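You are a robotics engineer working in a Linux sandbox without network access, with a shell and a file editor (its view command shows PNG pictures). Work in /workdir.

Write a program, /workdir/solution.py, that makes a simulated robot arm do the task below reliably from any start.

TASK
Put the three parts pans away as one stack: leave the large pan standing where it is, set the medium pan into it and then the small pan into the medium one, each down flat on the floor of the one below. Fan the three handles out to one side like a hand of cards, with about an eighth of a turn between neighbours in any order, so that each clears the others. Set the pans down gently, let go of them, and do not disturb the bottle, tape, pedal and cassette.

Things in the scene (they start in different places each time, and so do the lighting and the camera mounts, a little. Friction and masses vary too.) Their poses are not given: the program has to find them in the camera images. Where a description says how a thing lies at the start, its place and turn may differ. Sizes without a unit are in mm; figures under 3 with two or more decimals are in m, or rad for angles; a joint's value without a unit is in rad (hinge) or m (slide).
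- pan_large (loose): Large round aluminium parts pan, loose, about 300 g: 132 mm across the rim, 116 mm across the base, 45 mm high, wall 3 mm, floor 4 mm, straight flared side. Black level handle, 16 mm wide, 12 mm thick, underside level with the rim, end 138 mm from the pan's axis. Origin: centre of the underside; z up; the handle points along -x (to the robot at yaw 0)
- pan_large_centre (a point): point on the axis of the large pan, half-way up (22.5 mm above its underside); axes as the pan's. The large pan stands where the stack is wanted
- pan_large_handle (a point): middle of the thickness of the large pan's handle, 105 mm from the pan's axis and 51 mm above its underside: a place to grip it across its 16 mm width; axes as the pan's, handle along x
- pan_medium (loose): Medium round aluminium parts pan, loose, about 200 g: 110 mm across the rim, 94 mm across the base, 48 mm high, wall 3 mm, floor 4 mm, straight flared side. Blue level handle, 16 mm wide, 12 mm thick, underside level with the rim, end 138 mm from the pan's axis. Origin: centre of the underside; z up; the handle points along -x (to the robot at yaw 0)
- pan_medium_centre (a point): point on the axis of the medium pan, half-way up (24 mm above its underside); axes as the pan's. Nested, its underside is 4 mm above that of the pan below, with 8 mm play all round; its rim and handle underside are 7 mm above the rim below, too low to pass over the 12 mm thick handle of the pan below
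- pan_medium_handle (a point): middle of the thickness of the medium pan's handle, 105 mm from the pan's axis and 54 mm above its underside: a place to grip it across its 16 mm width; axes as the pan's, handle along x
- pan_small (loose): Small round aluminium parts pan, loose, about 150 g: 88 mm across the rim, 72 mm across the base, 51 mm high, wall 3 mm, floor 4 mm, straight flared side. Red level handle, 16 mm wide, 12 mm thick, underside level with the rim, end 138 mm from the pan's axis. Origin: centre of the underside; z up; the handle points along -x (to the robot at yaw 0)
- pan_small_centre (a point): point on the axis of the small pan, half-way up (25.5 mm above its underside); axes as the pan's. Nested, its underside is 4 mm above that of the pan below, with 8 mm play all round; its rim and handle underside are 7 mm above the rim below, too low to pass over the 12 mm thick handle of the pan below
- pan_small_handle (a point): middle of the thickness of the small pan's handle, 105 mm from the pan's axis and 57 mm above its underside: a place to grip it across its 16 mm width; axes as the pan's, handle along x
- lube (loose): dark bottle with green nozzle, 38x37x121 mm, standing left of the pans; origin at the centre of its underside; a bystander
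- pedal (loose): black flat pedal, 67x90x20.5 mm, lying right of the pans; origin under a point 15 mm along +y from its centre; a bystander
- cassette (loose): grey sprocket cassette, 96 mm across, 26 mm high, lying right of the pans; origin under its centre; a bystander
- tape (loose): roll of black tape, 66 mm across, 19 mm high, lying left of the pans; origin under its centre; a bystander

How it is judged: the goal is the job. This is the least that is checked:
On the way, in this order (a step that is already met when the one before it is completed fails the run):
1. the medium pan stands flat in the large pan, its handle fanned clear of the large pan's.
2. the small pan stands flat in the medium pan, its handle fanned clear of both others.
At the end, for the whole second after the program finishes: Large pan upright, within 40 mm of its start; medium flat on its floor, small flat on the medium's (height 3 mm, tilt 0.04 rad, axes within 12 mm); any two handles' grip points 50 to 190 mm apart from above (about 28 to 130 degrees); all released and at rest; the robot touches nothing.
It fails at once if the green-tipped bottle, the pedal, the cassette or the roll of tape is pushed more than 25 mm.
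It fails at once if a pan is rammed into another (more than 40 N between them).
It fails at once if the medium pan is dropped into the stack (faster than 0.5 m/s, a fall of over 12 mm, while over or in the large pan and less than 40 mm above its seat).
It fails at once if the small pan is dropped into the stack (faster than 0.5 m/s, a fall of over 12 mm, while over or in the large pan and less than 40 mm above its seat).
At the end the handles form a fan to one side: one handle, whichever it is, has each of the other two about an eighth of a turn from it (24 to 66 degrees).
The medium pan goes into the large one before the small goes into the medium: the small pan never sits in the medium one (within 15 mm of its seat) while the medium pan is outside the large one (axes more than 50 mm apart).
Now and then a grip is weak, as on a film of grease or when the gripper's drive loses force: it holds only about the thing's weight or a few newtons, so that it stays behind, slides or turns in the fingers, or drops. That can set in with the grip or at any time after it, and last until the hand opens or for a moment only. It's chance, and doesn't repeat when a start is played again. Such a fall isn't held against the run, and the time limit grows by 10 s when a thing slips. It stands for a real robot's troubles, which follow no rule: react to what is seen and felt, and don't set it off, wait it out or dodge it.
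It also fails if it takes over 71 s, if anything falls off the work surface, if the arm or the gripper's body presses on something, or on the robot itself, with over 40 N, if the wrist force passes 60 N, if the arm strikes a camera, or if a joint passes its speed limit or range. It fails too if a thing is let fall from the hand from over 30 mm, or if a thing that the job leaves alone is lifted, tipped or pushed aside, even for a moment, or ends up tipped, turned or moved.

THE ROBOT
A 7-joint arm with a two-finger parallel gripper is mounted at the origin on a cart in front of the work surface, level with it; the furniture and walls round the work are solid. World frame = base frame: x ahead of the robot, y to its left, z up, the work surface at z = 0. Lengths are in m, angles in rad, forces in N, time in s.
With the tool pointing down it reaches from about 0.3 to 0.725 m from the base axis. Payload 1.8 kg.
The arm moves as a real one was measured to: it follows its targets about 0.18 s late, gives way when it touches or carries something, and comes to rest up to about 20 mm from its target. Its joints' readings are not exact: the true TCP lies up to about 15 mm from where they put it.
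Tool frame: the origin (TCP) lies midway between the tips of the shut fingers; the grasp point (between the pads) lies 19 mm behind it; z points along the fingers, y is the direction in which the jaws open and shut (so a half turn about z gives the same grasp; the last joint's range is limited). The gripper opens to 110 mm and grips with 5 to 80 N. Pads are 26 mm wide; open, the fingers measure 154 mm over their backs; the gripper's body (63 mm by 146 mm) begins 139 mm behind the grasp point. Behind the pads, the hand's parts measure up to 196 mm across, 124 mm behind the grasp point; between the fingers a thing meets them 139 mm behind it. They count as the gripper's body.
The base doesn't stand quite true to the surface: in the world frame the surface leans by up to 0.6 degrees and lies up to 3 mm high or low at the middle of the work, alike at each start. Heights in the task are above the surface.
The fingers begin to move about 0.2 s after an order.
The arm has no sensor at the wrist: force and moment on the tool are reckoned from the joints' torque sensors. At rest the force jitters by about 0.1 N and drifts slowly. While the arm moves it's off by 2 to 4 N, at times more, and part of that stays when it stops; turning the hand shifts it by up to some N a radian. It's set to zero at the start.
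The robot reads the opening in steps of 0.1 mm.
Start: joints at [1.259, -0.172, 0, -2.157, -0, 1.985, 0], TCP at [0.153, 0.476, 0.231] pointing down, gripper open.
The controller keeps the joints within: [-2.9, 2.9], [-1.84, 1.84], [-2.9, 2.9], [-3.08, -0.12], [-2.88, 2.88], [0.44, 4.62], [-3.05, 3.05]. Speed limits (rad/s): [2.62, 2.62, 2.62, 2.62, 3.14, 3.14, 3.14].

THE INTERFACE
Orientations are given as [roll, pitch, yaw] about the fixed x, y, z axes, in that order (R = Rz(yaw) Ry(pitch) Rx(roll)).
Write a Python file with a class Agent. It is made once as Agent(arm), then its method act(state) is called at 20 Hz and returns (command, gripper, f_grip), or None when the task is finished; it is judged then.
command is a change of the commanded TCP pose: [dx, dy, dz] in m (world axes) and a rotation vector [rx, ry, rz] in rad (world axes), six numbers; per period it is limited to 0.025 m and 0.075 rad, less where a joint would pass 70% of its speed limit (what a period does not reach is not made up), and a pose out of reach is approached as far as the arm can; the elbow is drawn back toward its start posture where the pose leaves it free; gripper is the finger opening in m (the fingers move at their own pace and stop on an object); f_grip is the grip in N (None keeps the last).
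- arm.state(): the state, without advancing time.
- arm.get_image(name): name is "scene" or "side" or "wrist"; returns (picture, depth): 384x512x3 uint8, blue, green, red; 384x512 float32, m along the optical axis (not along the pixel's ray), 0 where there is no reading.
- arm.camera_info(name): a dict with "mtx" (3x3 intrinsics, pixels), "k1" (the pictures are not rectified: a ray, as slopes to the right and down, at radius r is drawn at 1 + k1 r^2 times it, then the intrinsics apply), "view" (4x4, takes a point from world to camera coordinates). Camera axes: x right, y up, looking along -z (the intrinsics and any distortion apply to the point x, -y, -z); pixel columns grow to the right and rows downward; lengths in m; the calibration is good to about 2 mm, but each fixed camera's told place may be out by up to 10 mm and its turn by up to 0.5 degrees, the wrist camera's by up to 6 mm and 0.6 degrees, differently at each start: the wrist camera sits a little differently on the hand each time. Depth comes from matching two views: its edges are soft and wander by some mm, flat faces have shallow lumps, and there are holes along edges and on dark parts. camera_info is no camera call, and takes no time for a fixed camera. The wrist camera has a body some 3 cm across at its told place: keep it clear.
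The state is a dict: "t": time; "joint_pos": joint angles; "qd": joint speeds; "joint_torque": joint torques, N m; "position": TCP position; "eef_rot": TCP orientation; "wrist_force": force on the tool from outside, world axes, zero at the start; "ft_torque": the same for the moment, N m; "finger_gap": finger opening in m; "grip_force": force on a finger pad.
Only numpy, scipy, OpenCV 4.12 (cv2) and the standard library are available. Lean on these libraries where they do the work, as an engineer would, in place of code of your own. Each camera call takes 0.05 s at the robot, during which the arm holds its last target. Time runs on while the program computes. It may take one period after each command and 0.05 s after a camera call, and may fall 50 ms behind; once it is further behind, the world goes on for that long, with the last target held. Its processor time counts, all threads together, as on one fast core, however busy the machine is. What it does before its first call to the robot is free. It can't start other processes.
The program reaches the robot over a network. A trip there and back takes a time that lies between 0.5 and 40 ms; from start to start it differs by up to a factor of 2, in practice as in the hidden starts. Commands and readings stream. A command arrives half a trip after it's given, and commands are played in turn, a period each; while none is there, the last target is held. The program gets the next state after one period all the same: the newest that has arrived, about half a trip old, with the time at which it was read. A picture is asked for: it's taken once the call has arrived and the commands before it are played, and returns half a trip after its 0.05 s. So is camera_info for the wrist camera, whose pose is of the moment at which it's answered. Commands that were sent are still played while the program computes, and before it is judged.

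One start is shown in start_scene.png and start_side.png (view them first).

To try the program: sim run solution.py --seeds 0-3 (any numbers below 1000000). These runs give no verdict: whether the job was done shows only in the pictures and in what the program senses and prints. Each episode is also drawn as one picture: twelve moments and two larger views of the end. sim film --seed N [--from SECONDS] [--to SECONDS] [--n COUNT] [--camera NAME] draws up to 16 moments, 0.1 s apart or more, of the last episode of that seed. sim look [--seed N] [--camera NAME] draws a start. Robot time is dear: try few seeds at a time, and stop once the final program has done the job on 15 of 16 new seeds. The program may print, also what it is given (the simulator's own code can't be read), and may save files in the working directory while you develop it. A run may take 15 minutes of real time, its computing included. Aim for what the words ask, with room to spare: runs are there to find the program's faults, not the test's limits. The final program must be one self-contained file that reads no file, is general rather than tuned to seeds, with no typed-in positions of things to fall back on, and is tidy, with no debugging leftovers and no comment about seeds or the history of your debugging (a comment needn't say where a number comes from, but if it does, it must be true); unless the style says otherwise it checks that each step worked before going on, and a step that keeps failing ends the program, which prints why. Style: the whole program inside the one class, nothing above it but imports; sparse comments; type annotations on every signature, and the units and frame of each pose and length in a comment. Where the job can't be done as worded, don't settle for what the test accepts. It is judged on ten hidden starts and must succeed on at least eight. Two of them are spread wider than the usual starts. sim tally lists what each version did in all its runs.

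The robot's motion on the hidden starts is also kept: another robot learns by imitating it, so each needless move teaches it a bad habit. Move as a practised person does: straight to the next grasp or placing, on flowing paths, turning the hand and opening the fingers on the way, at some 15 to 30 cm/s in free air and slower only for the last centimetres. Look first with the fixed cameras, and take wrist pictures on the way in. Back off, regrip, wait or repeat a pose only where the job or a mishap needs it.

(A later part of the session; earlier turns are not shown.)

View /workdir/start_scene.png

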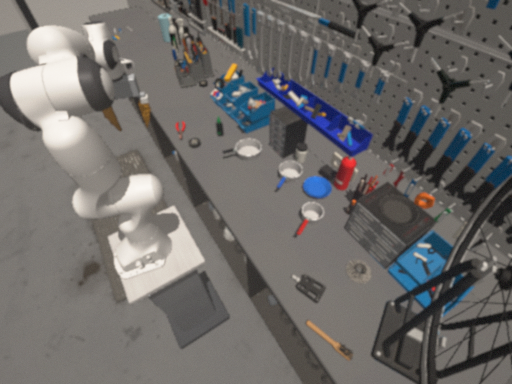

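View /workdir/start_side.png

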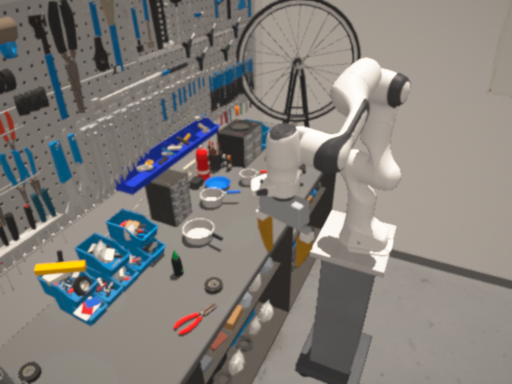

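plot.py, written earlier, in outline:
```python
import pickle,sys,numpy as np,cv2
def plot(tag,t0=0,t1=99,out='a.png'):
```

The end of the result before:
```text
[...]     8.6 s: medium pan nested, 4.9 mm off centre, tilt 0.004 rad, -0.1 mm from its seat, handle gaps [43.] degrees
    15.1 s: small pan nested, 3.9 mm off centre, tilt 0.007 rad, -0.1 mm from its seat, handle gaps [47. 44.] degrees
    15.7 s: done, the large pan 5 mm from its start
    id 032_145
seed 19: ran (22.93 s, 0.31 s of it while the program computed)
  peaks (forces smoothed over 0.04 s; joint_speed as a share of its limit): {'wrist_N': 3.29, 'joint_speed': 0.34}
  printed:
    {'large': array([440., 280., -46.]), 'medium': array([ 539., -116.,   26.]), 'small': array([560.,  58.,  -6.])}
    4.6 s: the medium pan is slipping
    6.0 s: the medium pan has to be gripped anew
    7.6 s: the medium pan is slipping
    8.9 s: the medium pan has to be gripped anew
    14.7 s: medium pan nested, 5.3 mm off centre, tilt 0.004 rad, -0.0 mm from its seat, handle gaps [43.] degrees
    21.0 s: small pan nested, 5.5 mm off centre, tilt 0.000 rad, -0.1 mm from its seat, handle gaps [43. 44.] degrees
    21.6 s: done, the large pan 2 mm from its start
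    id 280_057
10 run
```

```bash
cd /workdir; python3 -c "
from plot import *
plot('280_057',3,12,'a.png');plot('149_069',3,14,'c.png');pics('280_057',3.5,11,'b.png')
import glob
for f in sorted(glob.glob('data/r_*')):
    log=pickle.load(open(f,'rb'))[0]
    s=''
    for a,b in zip(log,log[1:]):
        a,b=a[0],b[0]
        if b['finger_gap']<.018 and a['finger_gap']<.018 and (abs(a['finger_gap']-b['finger_gap'])>.0006 or abs(a['grip_force']-b['grip_force'])>8): s+=' %.1f:%.1f/%.0f'%(b['t'],b['finger_gap']*1e3,b['grip_force'])
    print(f,s)
"
```

View /workdir/a.png

View /workdir/b.png

View /workdir/c.png

```text
data/r_005_402.pkl 
data/r_019_254.pkl  3.6:15.3/70 6.7:13.1/70 6.9:18.0/0 13.0:18.0/0 17.6:15.8/2 18.0:3.4/0 18.2:0.5/0 18.4:5.2/0 23.5:18.0/0
data/r_032_145.pkl  8.2:18.0/0 14.7:18.0/0
data/r_035_327.pkl  8.3:18.0/0 15.5:18.0/0
data/r_069_284.pkl  5.5:16.6/0 6.0:3.4/0 6.0:1.2/0 6.1:0.5/0 6.2:5.2/0 11.6:18.0/0 16.4:15.8/2 16.9:1.2/0 16.9:0.5/0 17.1:5.2/0
data/r_145_307.pkl  8.1:18.0/0 14.7:18.0/0
data/r_149_069.pkl  4.0:13.6/18 4.0:14.3/12 7.0:10.0/70 13.3:14.8/3 16.4:10.0/70 19.8:14.8/3
data/r_209_049.pkl  7.5:18.0/0 14.5:18.0/0
data/r_239_028.pkl  9.0:18.0/0 15.4:18.0/0
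data/r_254_259.pkl  5.7:15.3/70 5.8:17.4/70 5.9:15.4/70 8.5:13.1/69 8.7:18.0/0 13.2:18.0/0 20.5:15.3/70 22.7:10.3/70 22.9:14.8/3
data/r_280_057.pkl  4.6:12.3/29 4.6:15.2/6 7.5:10.0/70 7.6:12.9/22 7.7:14.5/10 10.2:10.0/70 14.2:14.8/3 17.2:10.0/70 20.6:15.0/3
data/r_292_139.pkl  8.5:18.0/0 15.4:18.0/0
data/r_296_022.pkl  3.5:11.4/71 3.5:12.1/39 3.8:10.2/70 7.6:15.0/3 11.0:10.0/70 11.2:12.9/22 11.2:14.5/10 14.2:10.0/70 18.0:14.8/3
data/r_307_029.pkl  6.1:15.8/2 6.6:2.4/0 6.6:0.8/0 6.8:5.2/0 10.6:11.3/53 10.6:13.9/15 10.7:10.0/70 14.3:15.0/3 17.9:10.0/70 19.1:15.3/70 21.6:10.3/70 21.8:14.8/3 26.8:10.0/70 27.0:11.1/39 27.0:14.5/9 33.3:10.0/70 36.2:14.8/3
```

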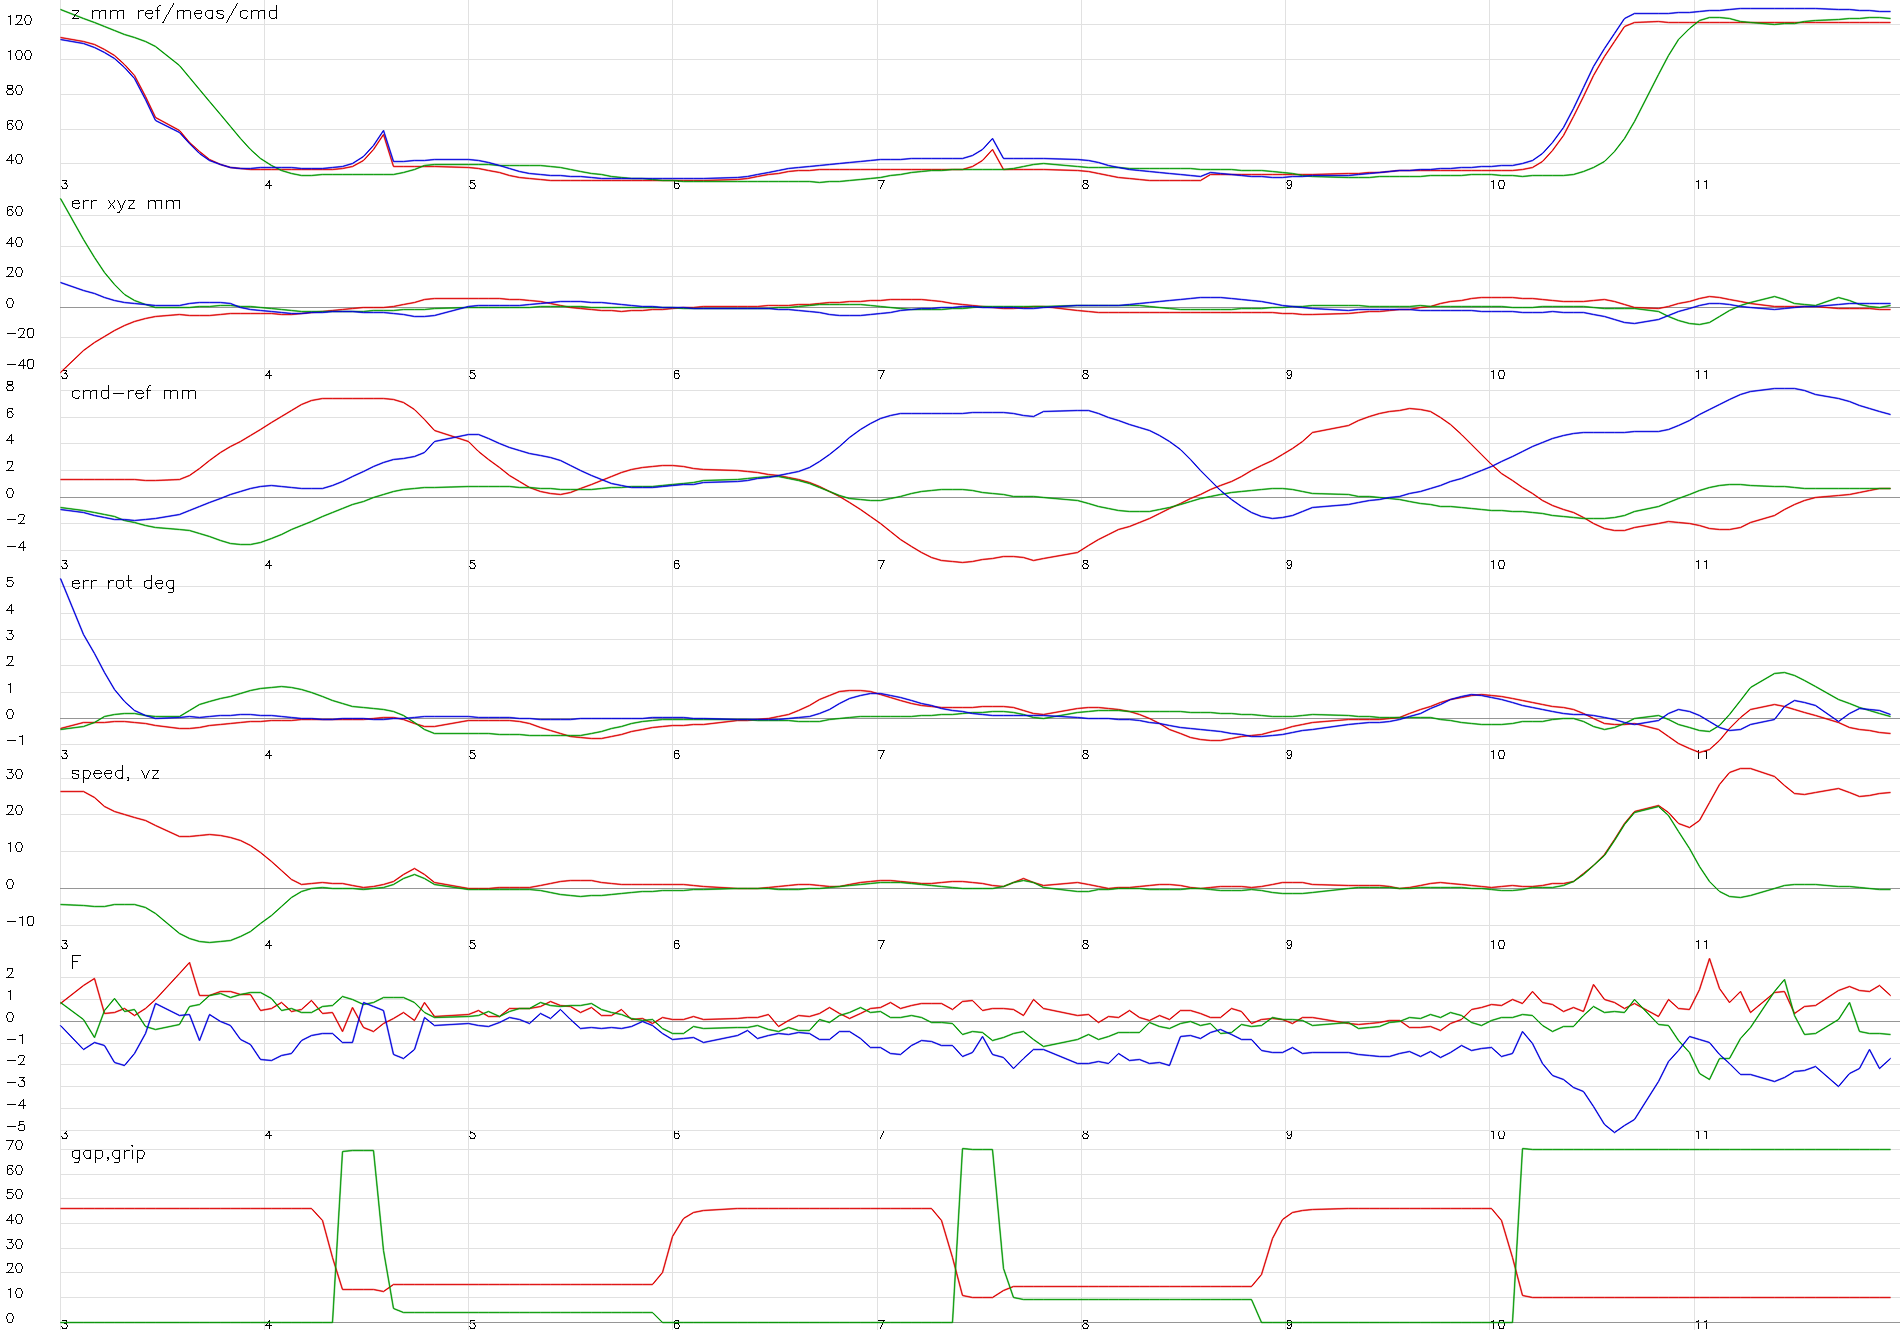

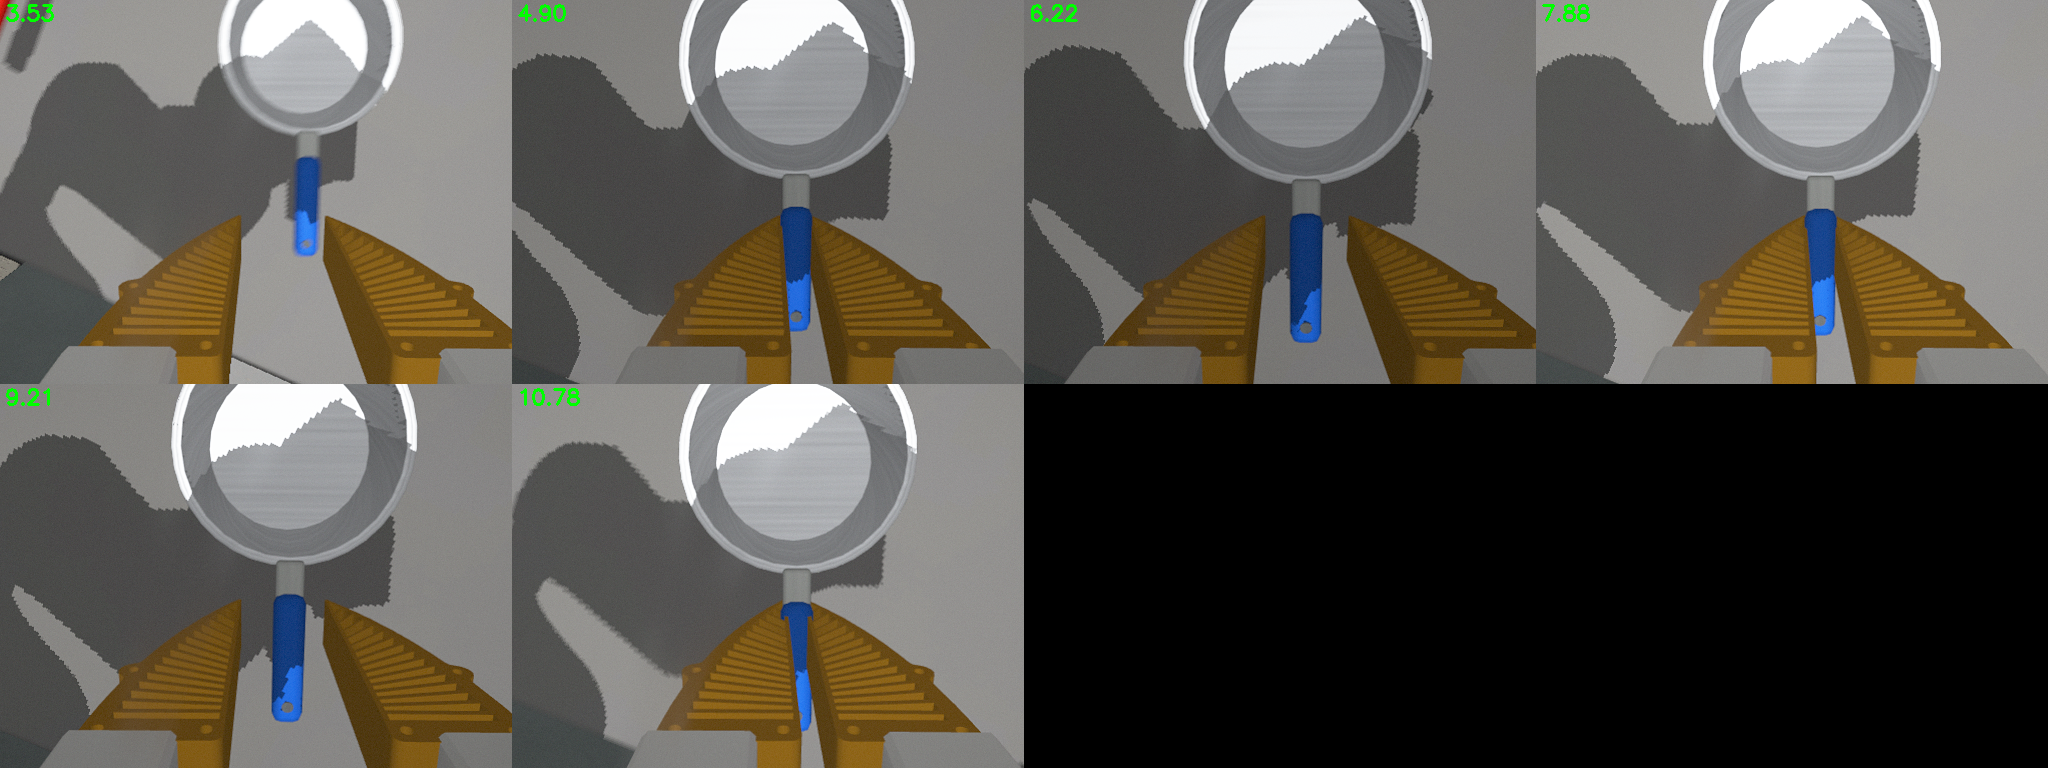

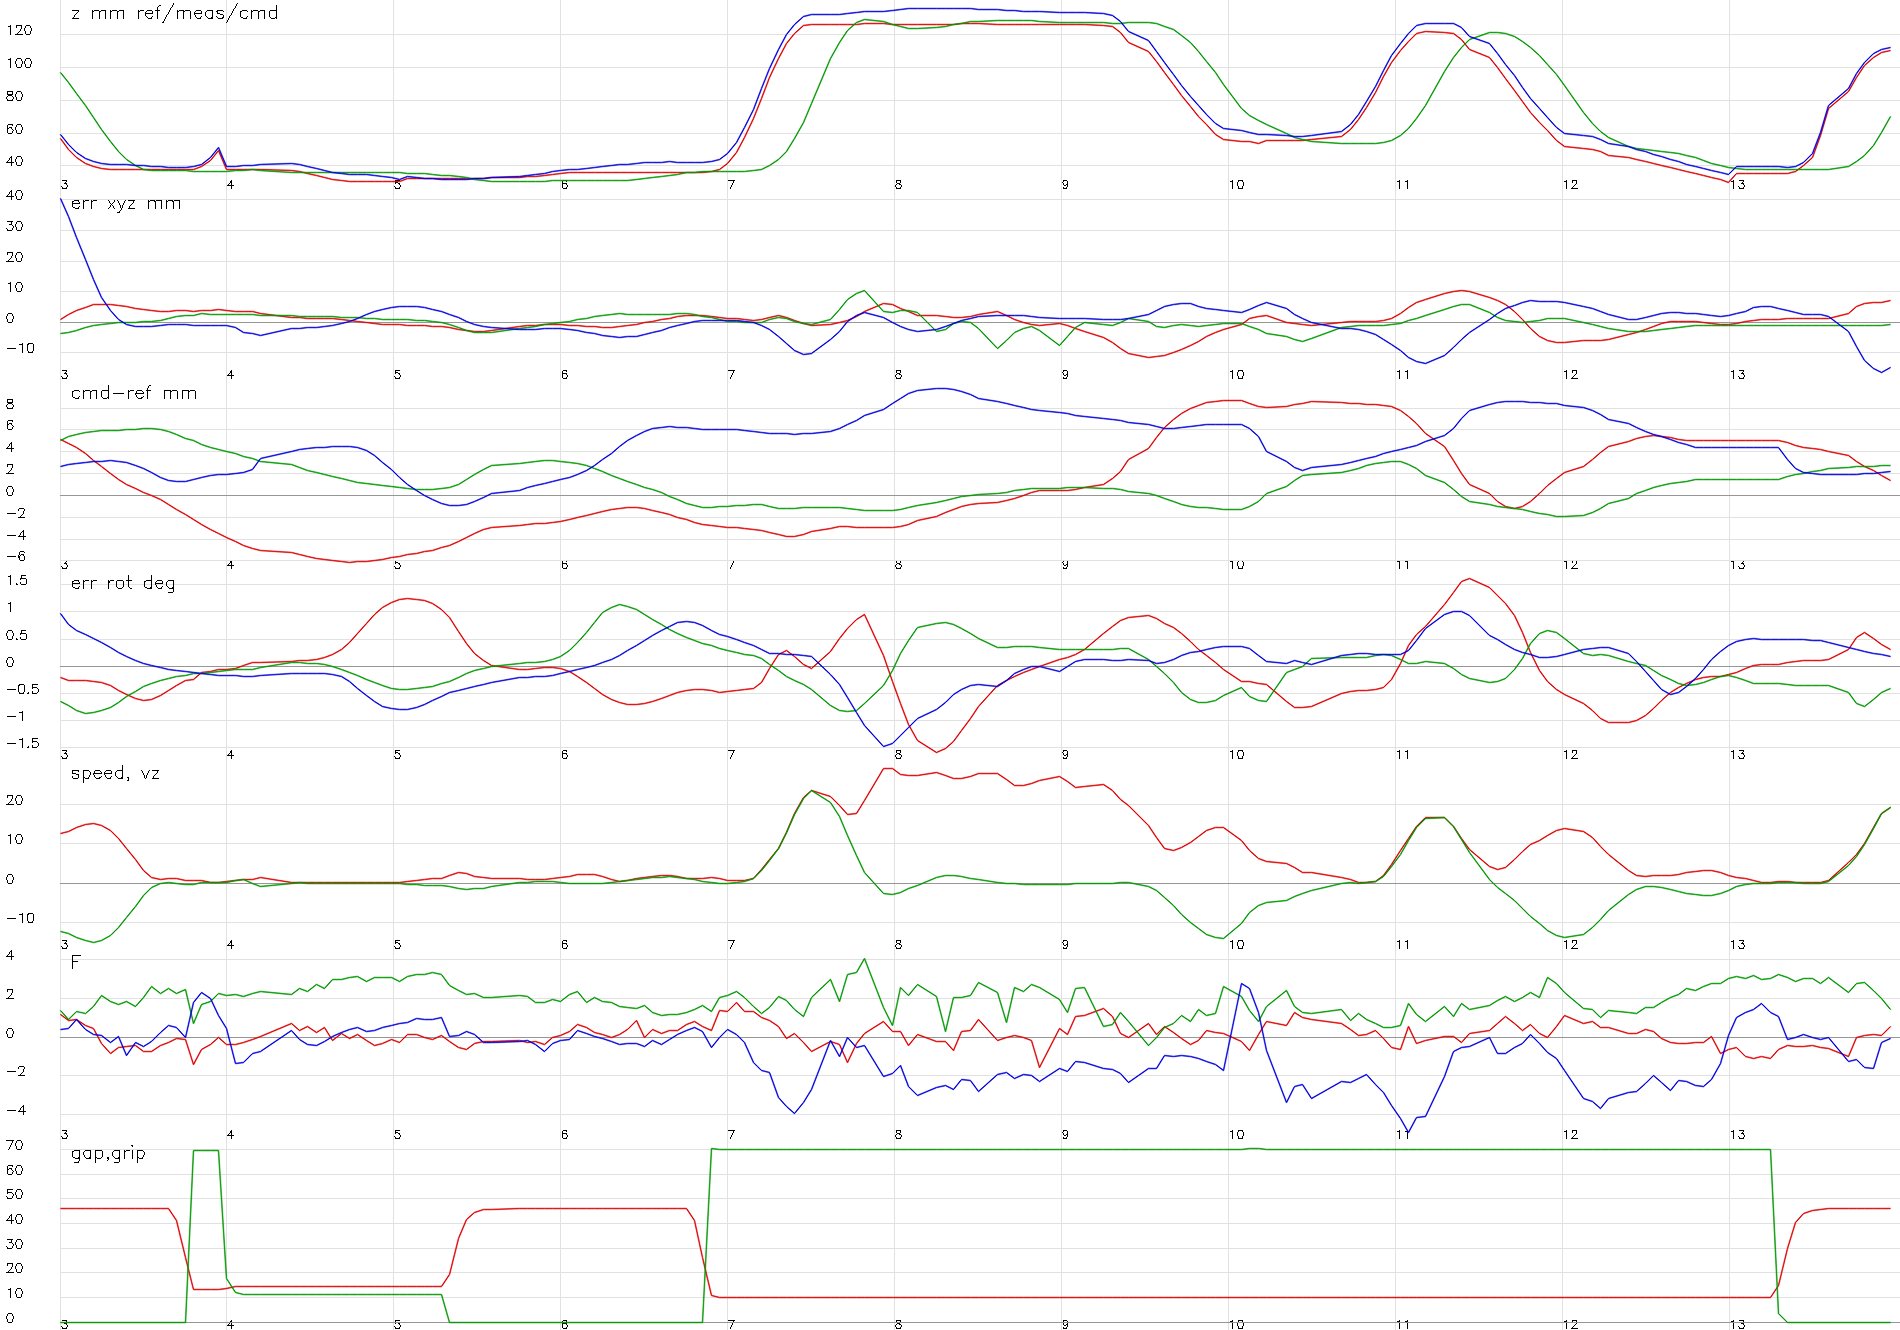

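```bash
cd /workdir; cat > entry.py <<'E'
import glob,pickle,numpy as np
np.set_printoptions(precision=0,suppress=True,linewidth=200)
for f in sorted(glob.glob('data/r_*')):
    log=pickle.load(open(f,'rb'))[0]
    m=np.array([l[3] for l in log]);op=np.array([l[4] for l in log]);t=np.array([l[0]['t'] for l in log]);ref=np.array([l[1] for l in log])
    for i in np.nonzero((op[1:]>.02)&(op[:-1]==0))[0]:
        j=i
        if m[max(i-50,0):i,2].max()<m[i,2]+.06: continue
        s=''
        b=np.arctan2(m[i,1],m[i,0]);R=np.array([[np.cos(b),np.sin(b)],[-np.sin(b),np.cos(b)]])
        c=lambda p:p[:2]+.09*np.array([np.cos(p[5]),np.sin(p[5])])
        for h in (0,.015,.03,.043,.055):
            while m[j,2]<m[i,2]+h: j-=1
            s+=f' {R@(c(m[j])-c(ref[i]))*1e3}'.ljust(14)
        print(f[7:14],round(t[i],1),s)
E
python3 entry.py; python3 -c "
from plot import *
pics('149_069',9,12.5,'b.png')"
```

View /workdir/b.png

```text
005_402 6.9  [-0. -0.]     [-1. -4.]     [-6. -1.]     [-8.  0.]     [-12.   4.]  
005_402 14.3  [2. 0.]       [-3. -1.]     [-5.  1.]     [-5.  1.]     [-7. -1.]    
019_254 6.6  [ 1. -2.]     [  5. -11.]   [  8. -19.]   [ 13. -26.]   [ 16. -31.]  
019_254 12.7  [ 1. -0.]     [-3. -5.]     [-2. -2.]     [-2. -1.]     [-2. -1.]    
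019_254 23.2  [-2.  0.]     [-5. -3.]     [-8. -2.]     [-12.   0.]   [-14.   4.]  
032_145 7.8  [-1. -4.]     [-7. -3.]     [-6. -2.]     [-6. -2.]     [-5. -0.]    
032_145 14.4  [-1. -1.]     [ 1. -0.]     [1. 1.]       [-3.  1.]     [-6.  2.]    
035_327 8.0  [-0. -0.]     [-6. -4.]     [-6. -3.]     [-6. -2.]     [-7. -0.]    
035_327 15.2  [ 1. -1.]     [-4. -1.]     [-4.  1.]     [-4.  1.]     [-3.  0.]    
069_284 11.3  [-3. -1.]     [-6. -3.]     [-4. -3.]     [-4. -3.]     [-3. -4.]    
145_307 7.8  [-1. -2.]     [-5. -3.]     [-4. -4.]     [-4. -4.]     [-4. -3.]    
145_307 14.4  [-2. -1.]     [-5. -1.]     [-4. -1.]     [-4. -1.]     [-4. -1.]    
149_069 5.0  [-1.  1.]     [ 2. -4.]     [ 2. -4.]     [ 0. -4.]     [-1. -3.]    
149_069 13.0  [-0. -1.]     [-5. -2.]     [-5.  0.]     [-7.  2.]     [-7.  2.]    
149_069 19.5  [2. 0.]       [-8.  8.]     [-7.  8.]     [-7.  8.]     [-6.  5.]    
209_049 7.2  [ 3. -0.]     [ 0. -2.]     [-1. -2.]     [-2. -2.]     [-4. -4.]    
209_049 14.2  [-1.  0.]     [-7. -3.]     [-8. -3.]     [-10.  -2.]   [-10.  -2.]  
239_028 8.7  [0. 1.]       [ 3. -2.]     [ 1. -1.]     [ 0. -2.]     [-1. -3.]    
239_028 15.2  [2. 2.]       [-4. -1.]     [-9. -1.]     [-10.  -2.]   [-8. -3.]    
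254_259 8.4  [ 2. -0.]     [11. 17.]     [19. 29.]     [26. 41.]     [34. 52.]    
254_259 12.9  [ 2. -0.]     [-6. -4.]     [-10.  -3.]   [-11.  -3.]   [-11.  -4.]  
254_259 22.6  [0. 1.]       [ 3. -0.]     [ 6. -2.]     [ 8. -4.]     [11. -5.]    
280_057 5.6  [-2. -1.]     [-10.   0.]   [-10.   0.]   [-12.  -0.]   [-13.  -0.]  
280_057 13.9  [2. 0.]       [-1. -5.]     [-3. -8.]     [-3. -8.]     [-6. -6.]    
280_057 20.3  [0. 1.]       [-5. -3.]     [-5. -5.]     [-5. -6.]     [-5. -7.]    
292_139 8.2  [-0. -1.]     [-3. -4.]     [-7. -3.]     [-9. -1.]     [-12.   2.]  
292_139 15.1  [-1.  1.]     [ 0. -1.]     [-2. -2.]     [-4. -2.]     [-7. -2.]    
296_022 7.3  [ 1. -0.]     [-2. -1.]     [-5.  1.]     [-6.  1.]     [-6.  0.]    
296_022 12.2  [-2. -4.]     [-5. -0.]     [-7.  1.]     [-10.   2.]   [-13.   4.]  
296_022 17.7  [-0.  2.]     [ 1. -2.]     [-2. -3.]     [-2. -3.]     [-5. -4.]    
307_029 14.0  [-1. -2.]     [-5. -5.]     [-9. -4.]     [-9. -2.]     [-8.  3.]    
307_029 21.5  [-1. -0.]     [ 4. -3.]     [10. -6.]     [18. -7.]     [ 26. -10.]  
307_029 28.0  [-2. -1.]     [-10.   0.]   [-8.  0.]     [-7. -0.]     [-5. -0.]    
307_029 35.9  [ 0. -1.]     [-1.  0.]     [-8. -0.]     [-9. -0.]     [-10.  -1.]
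```

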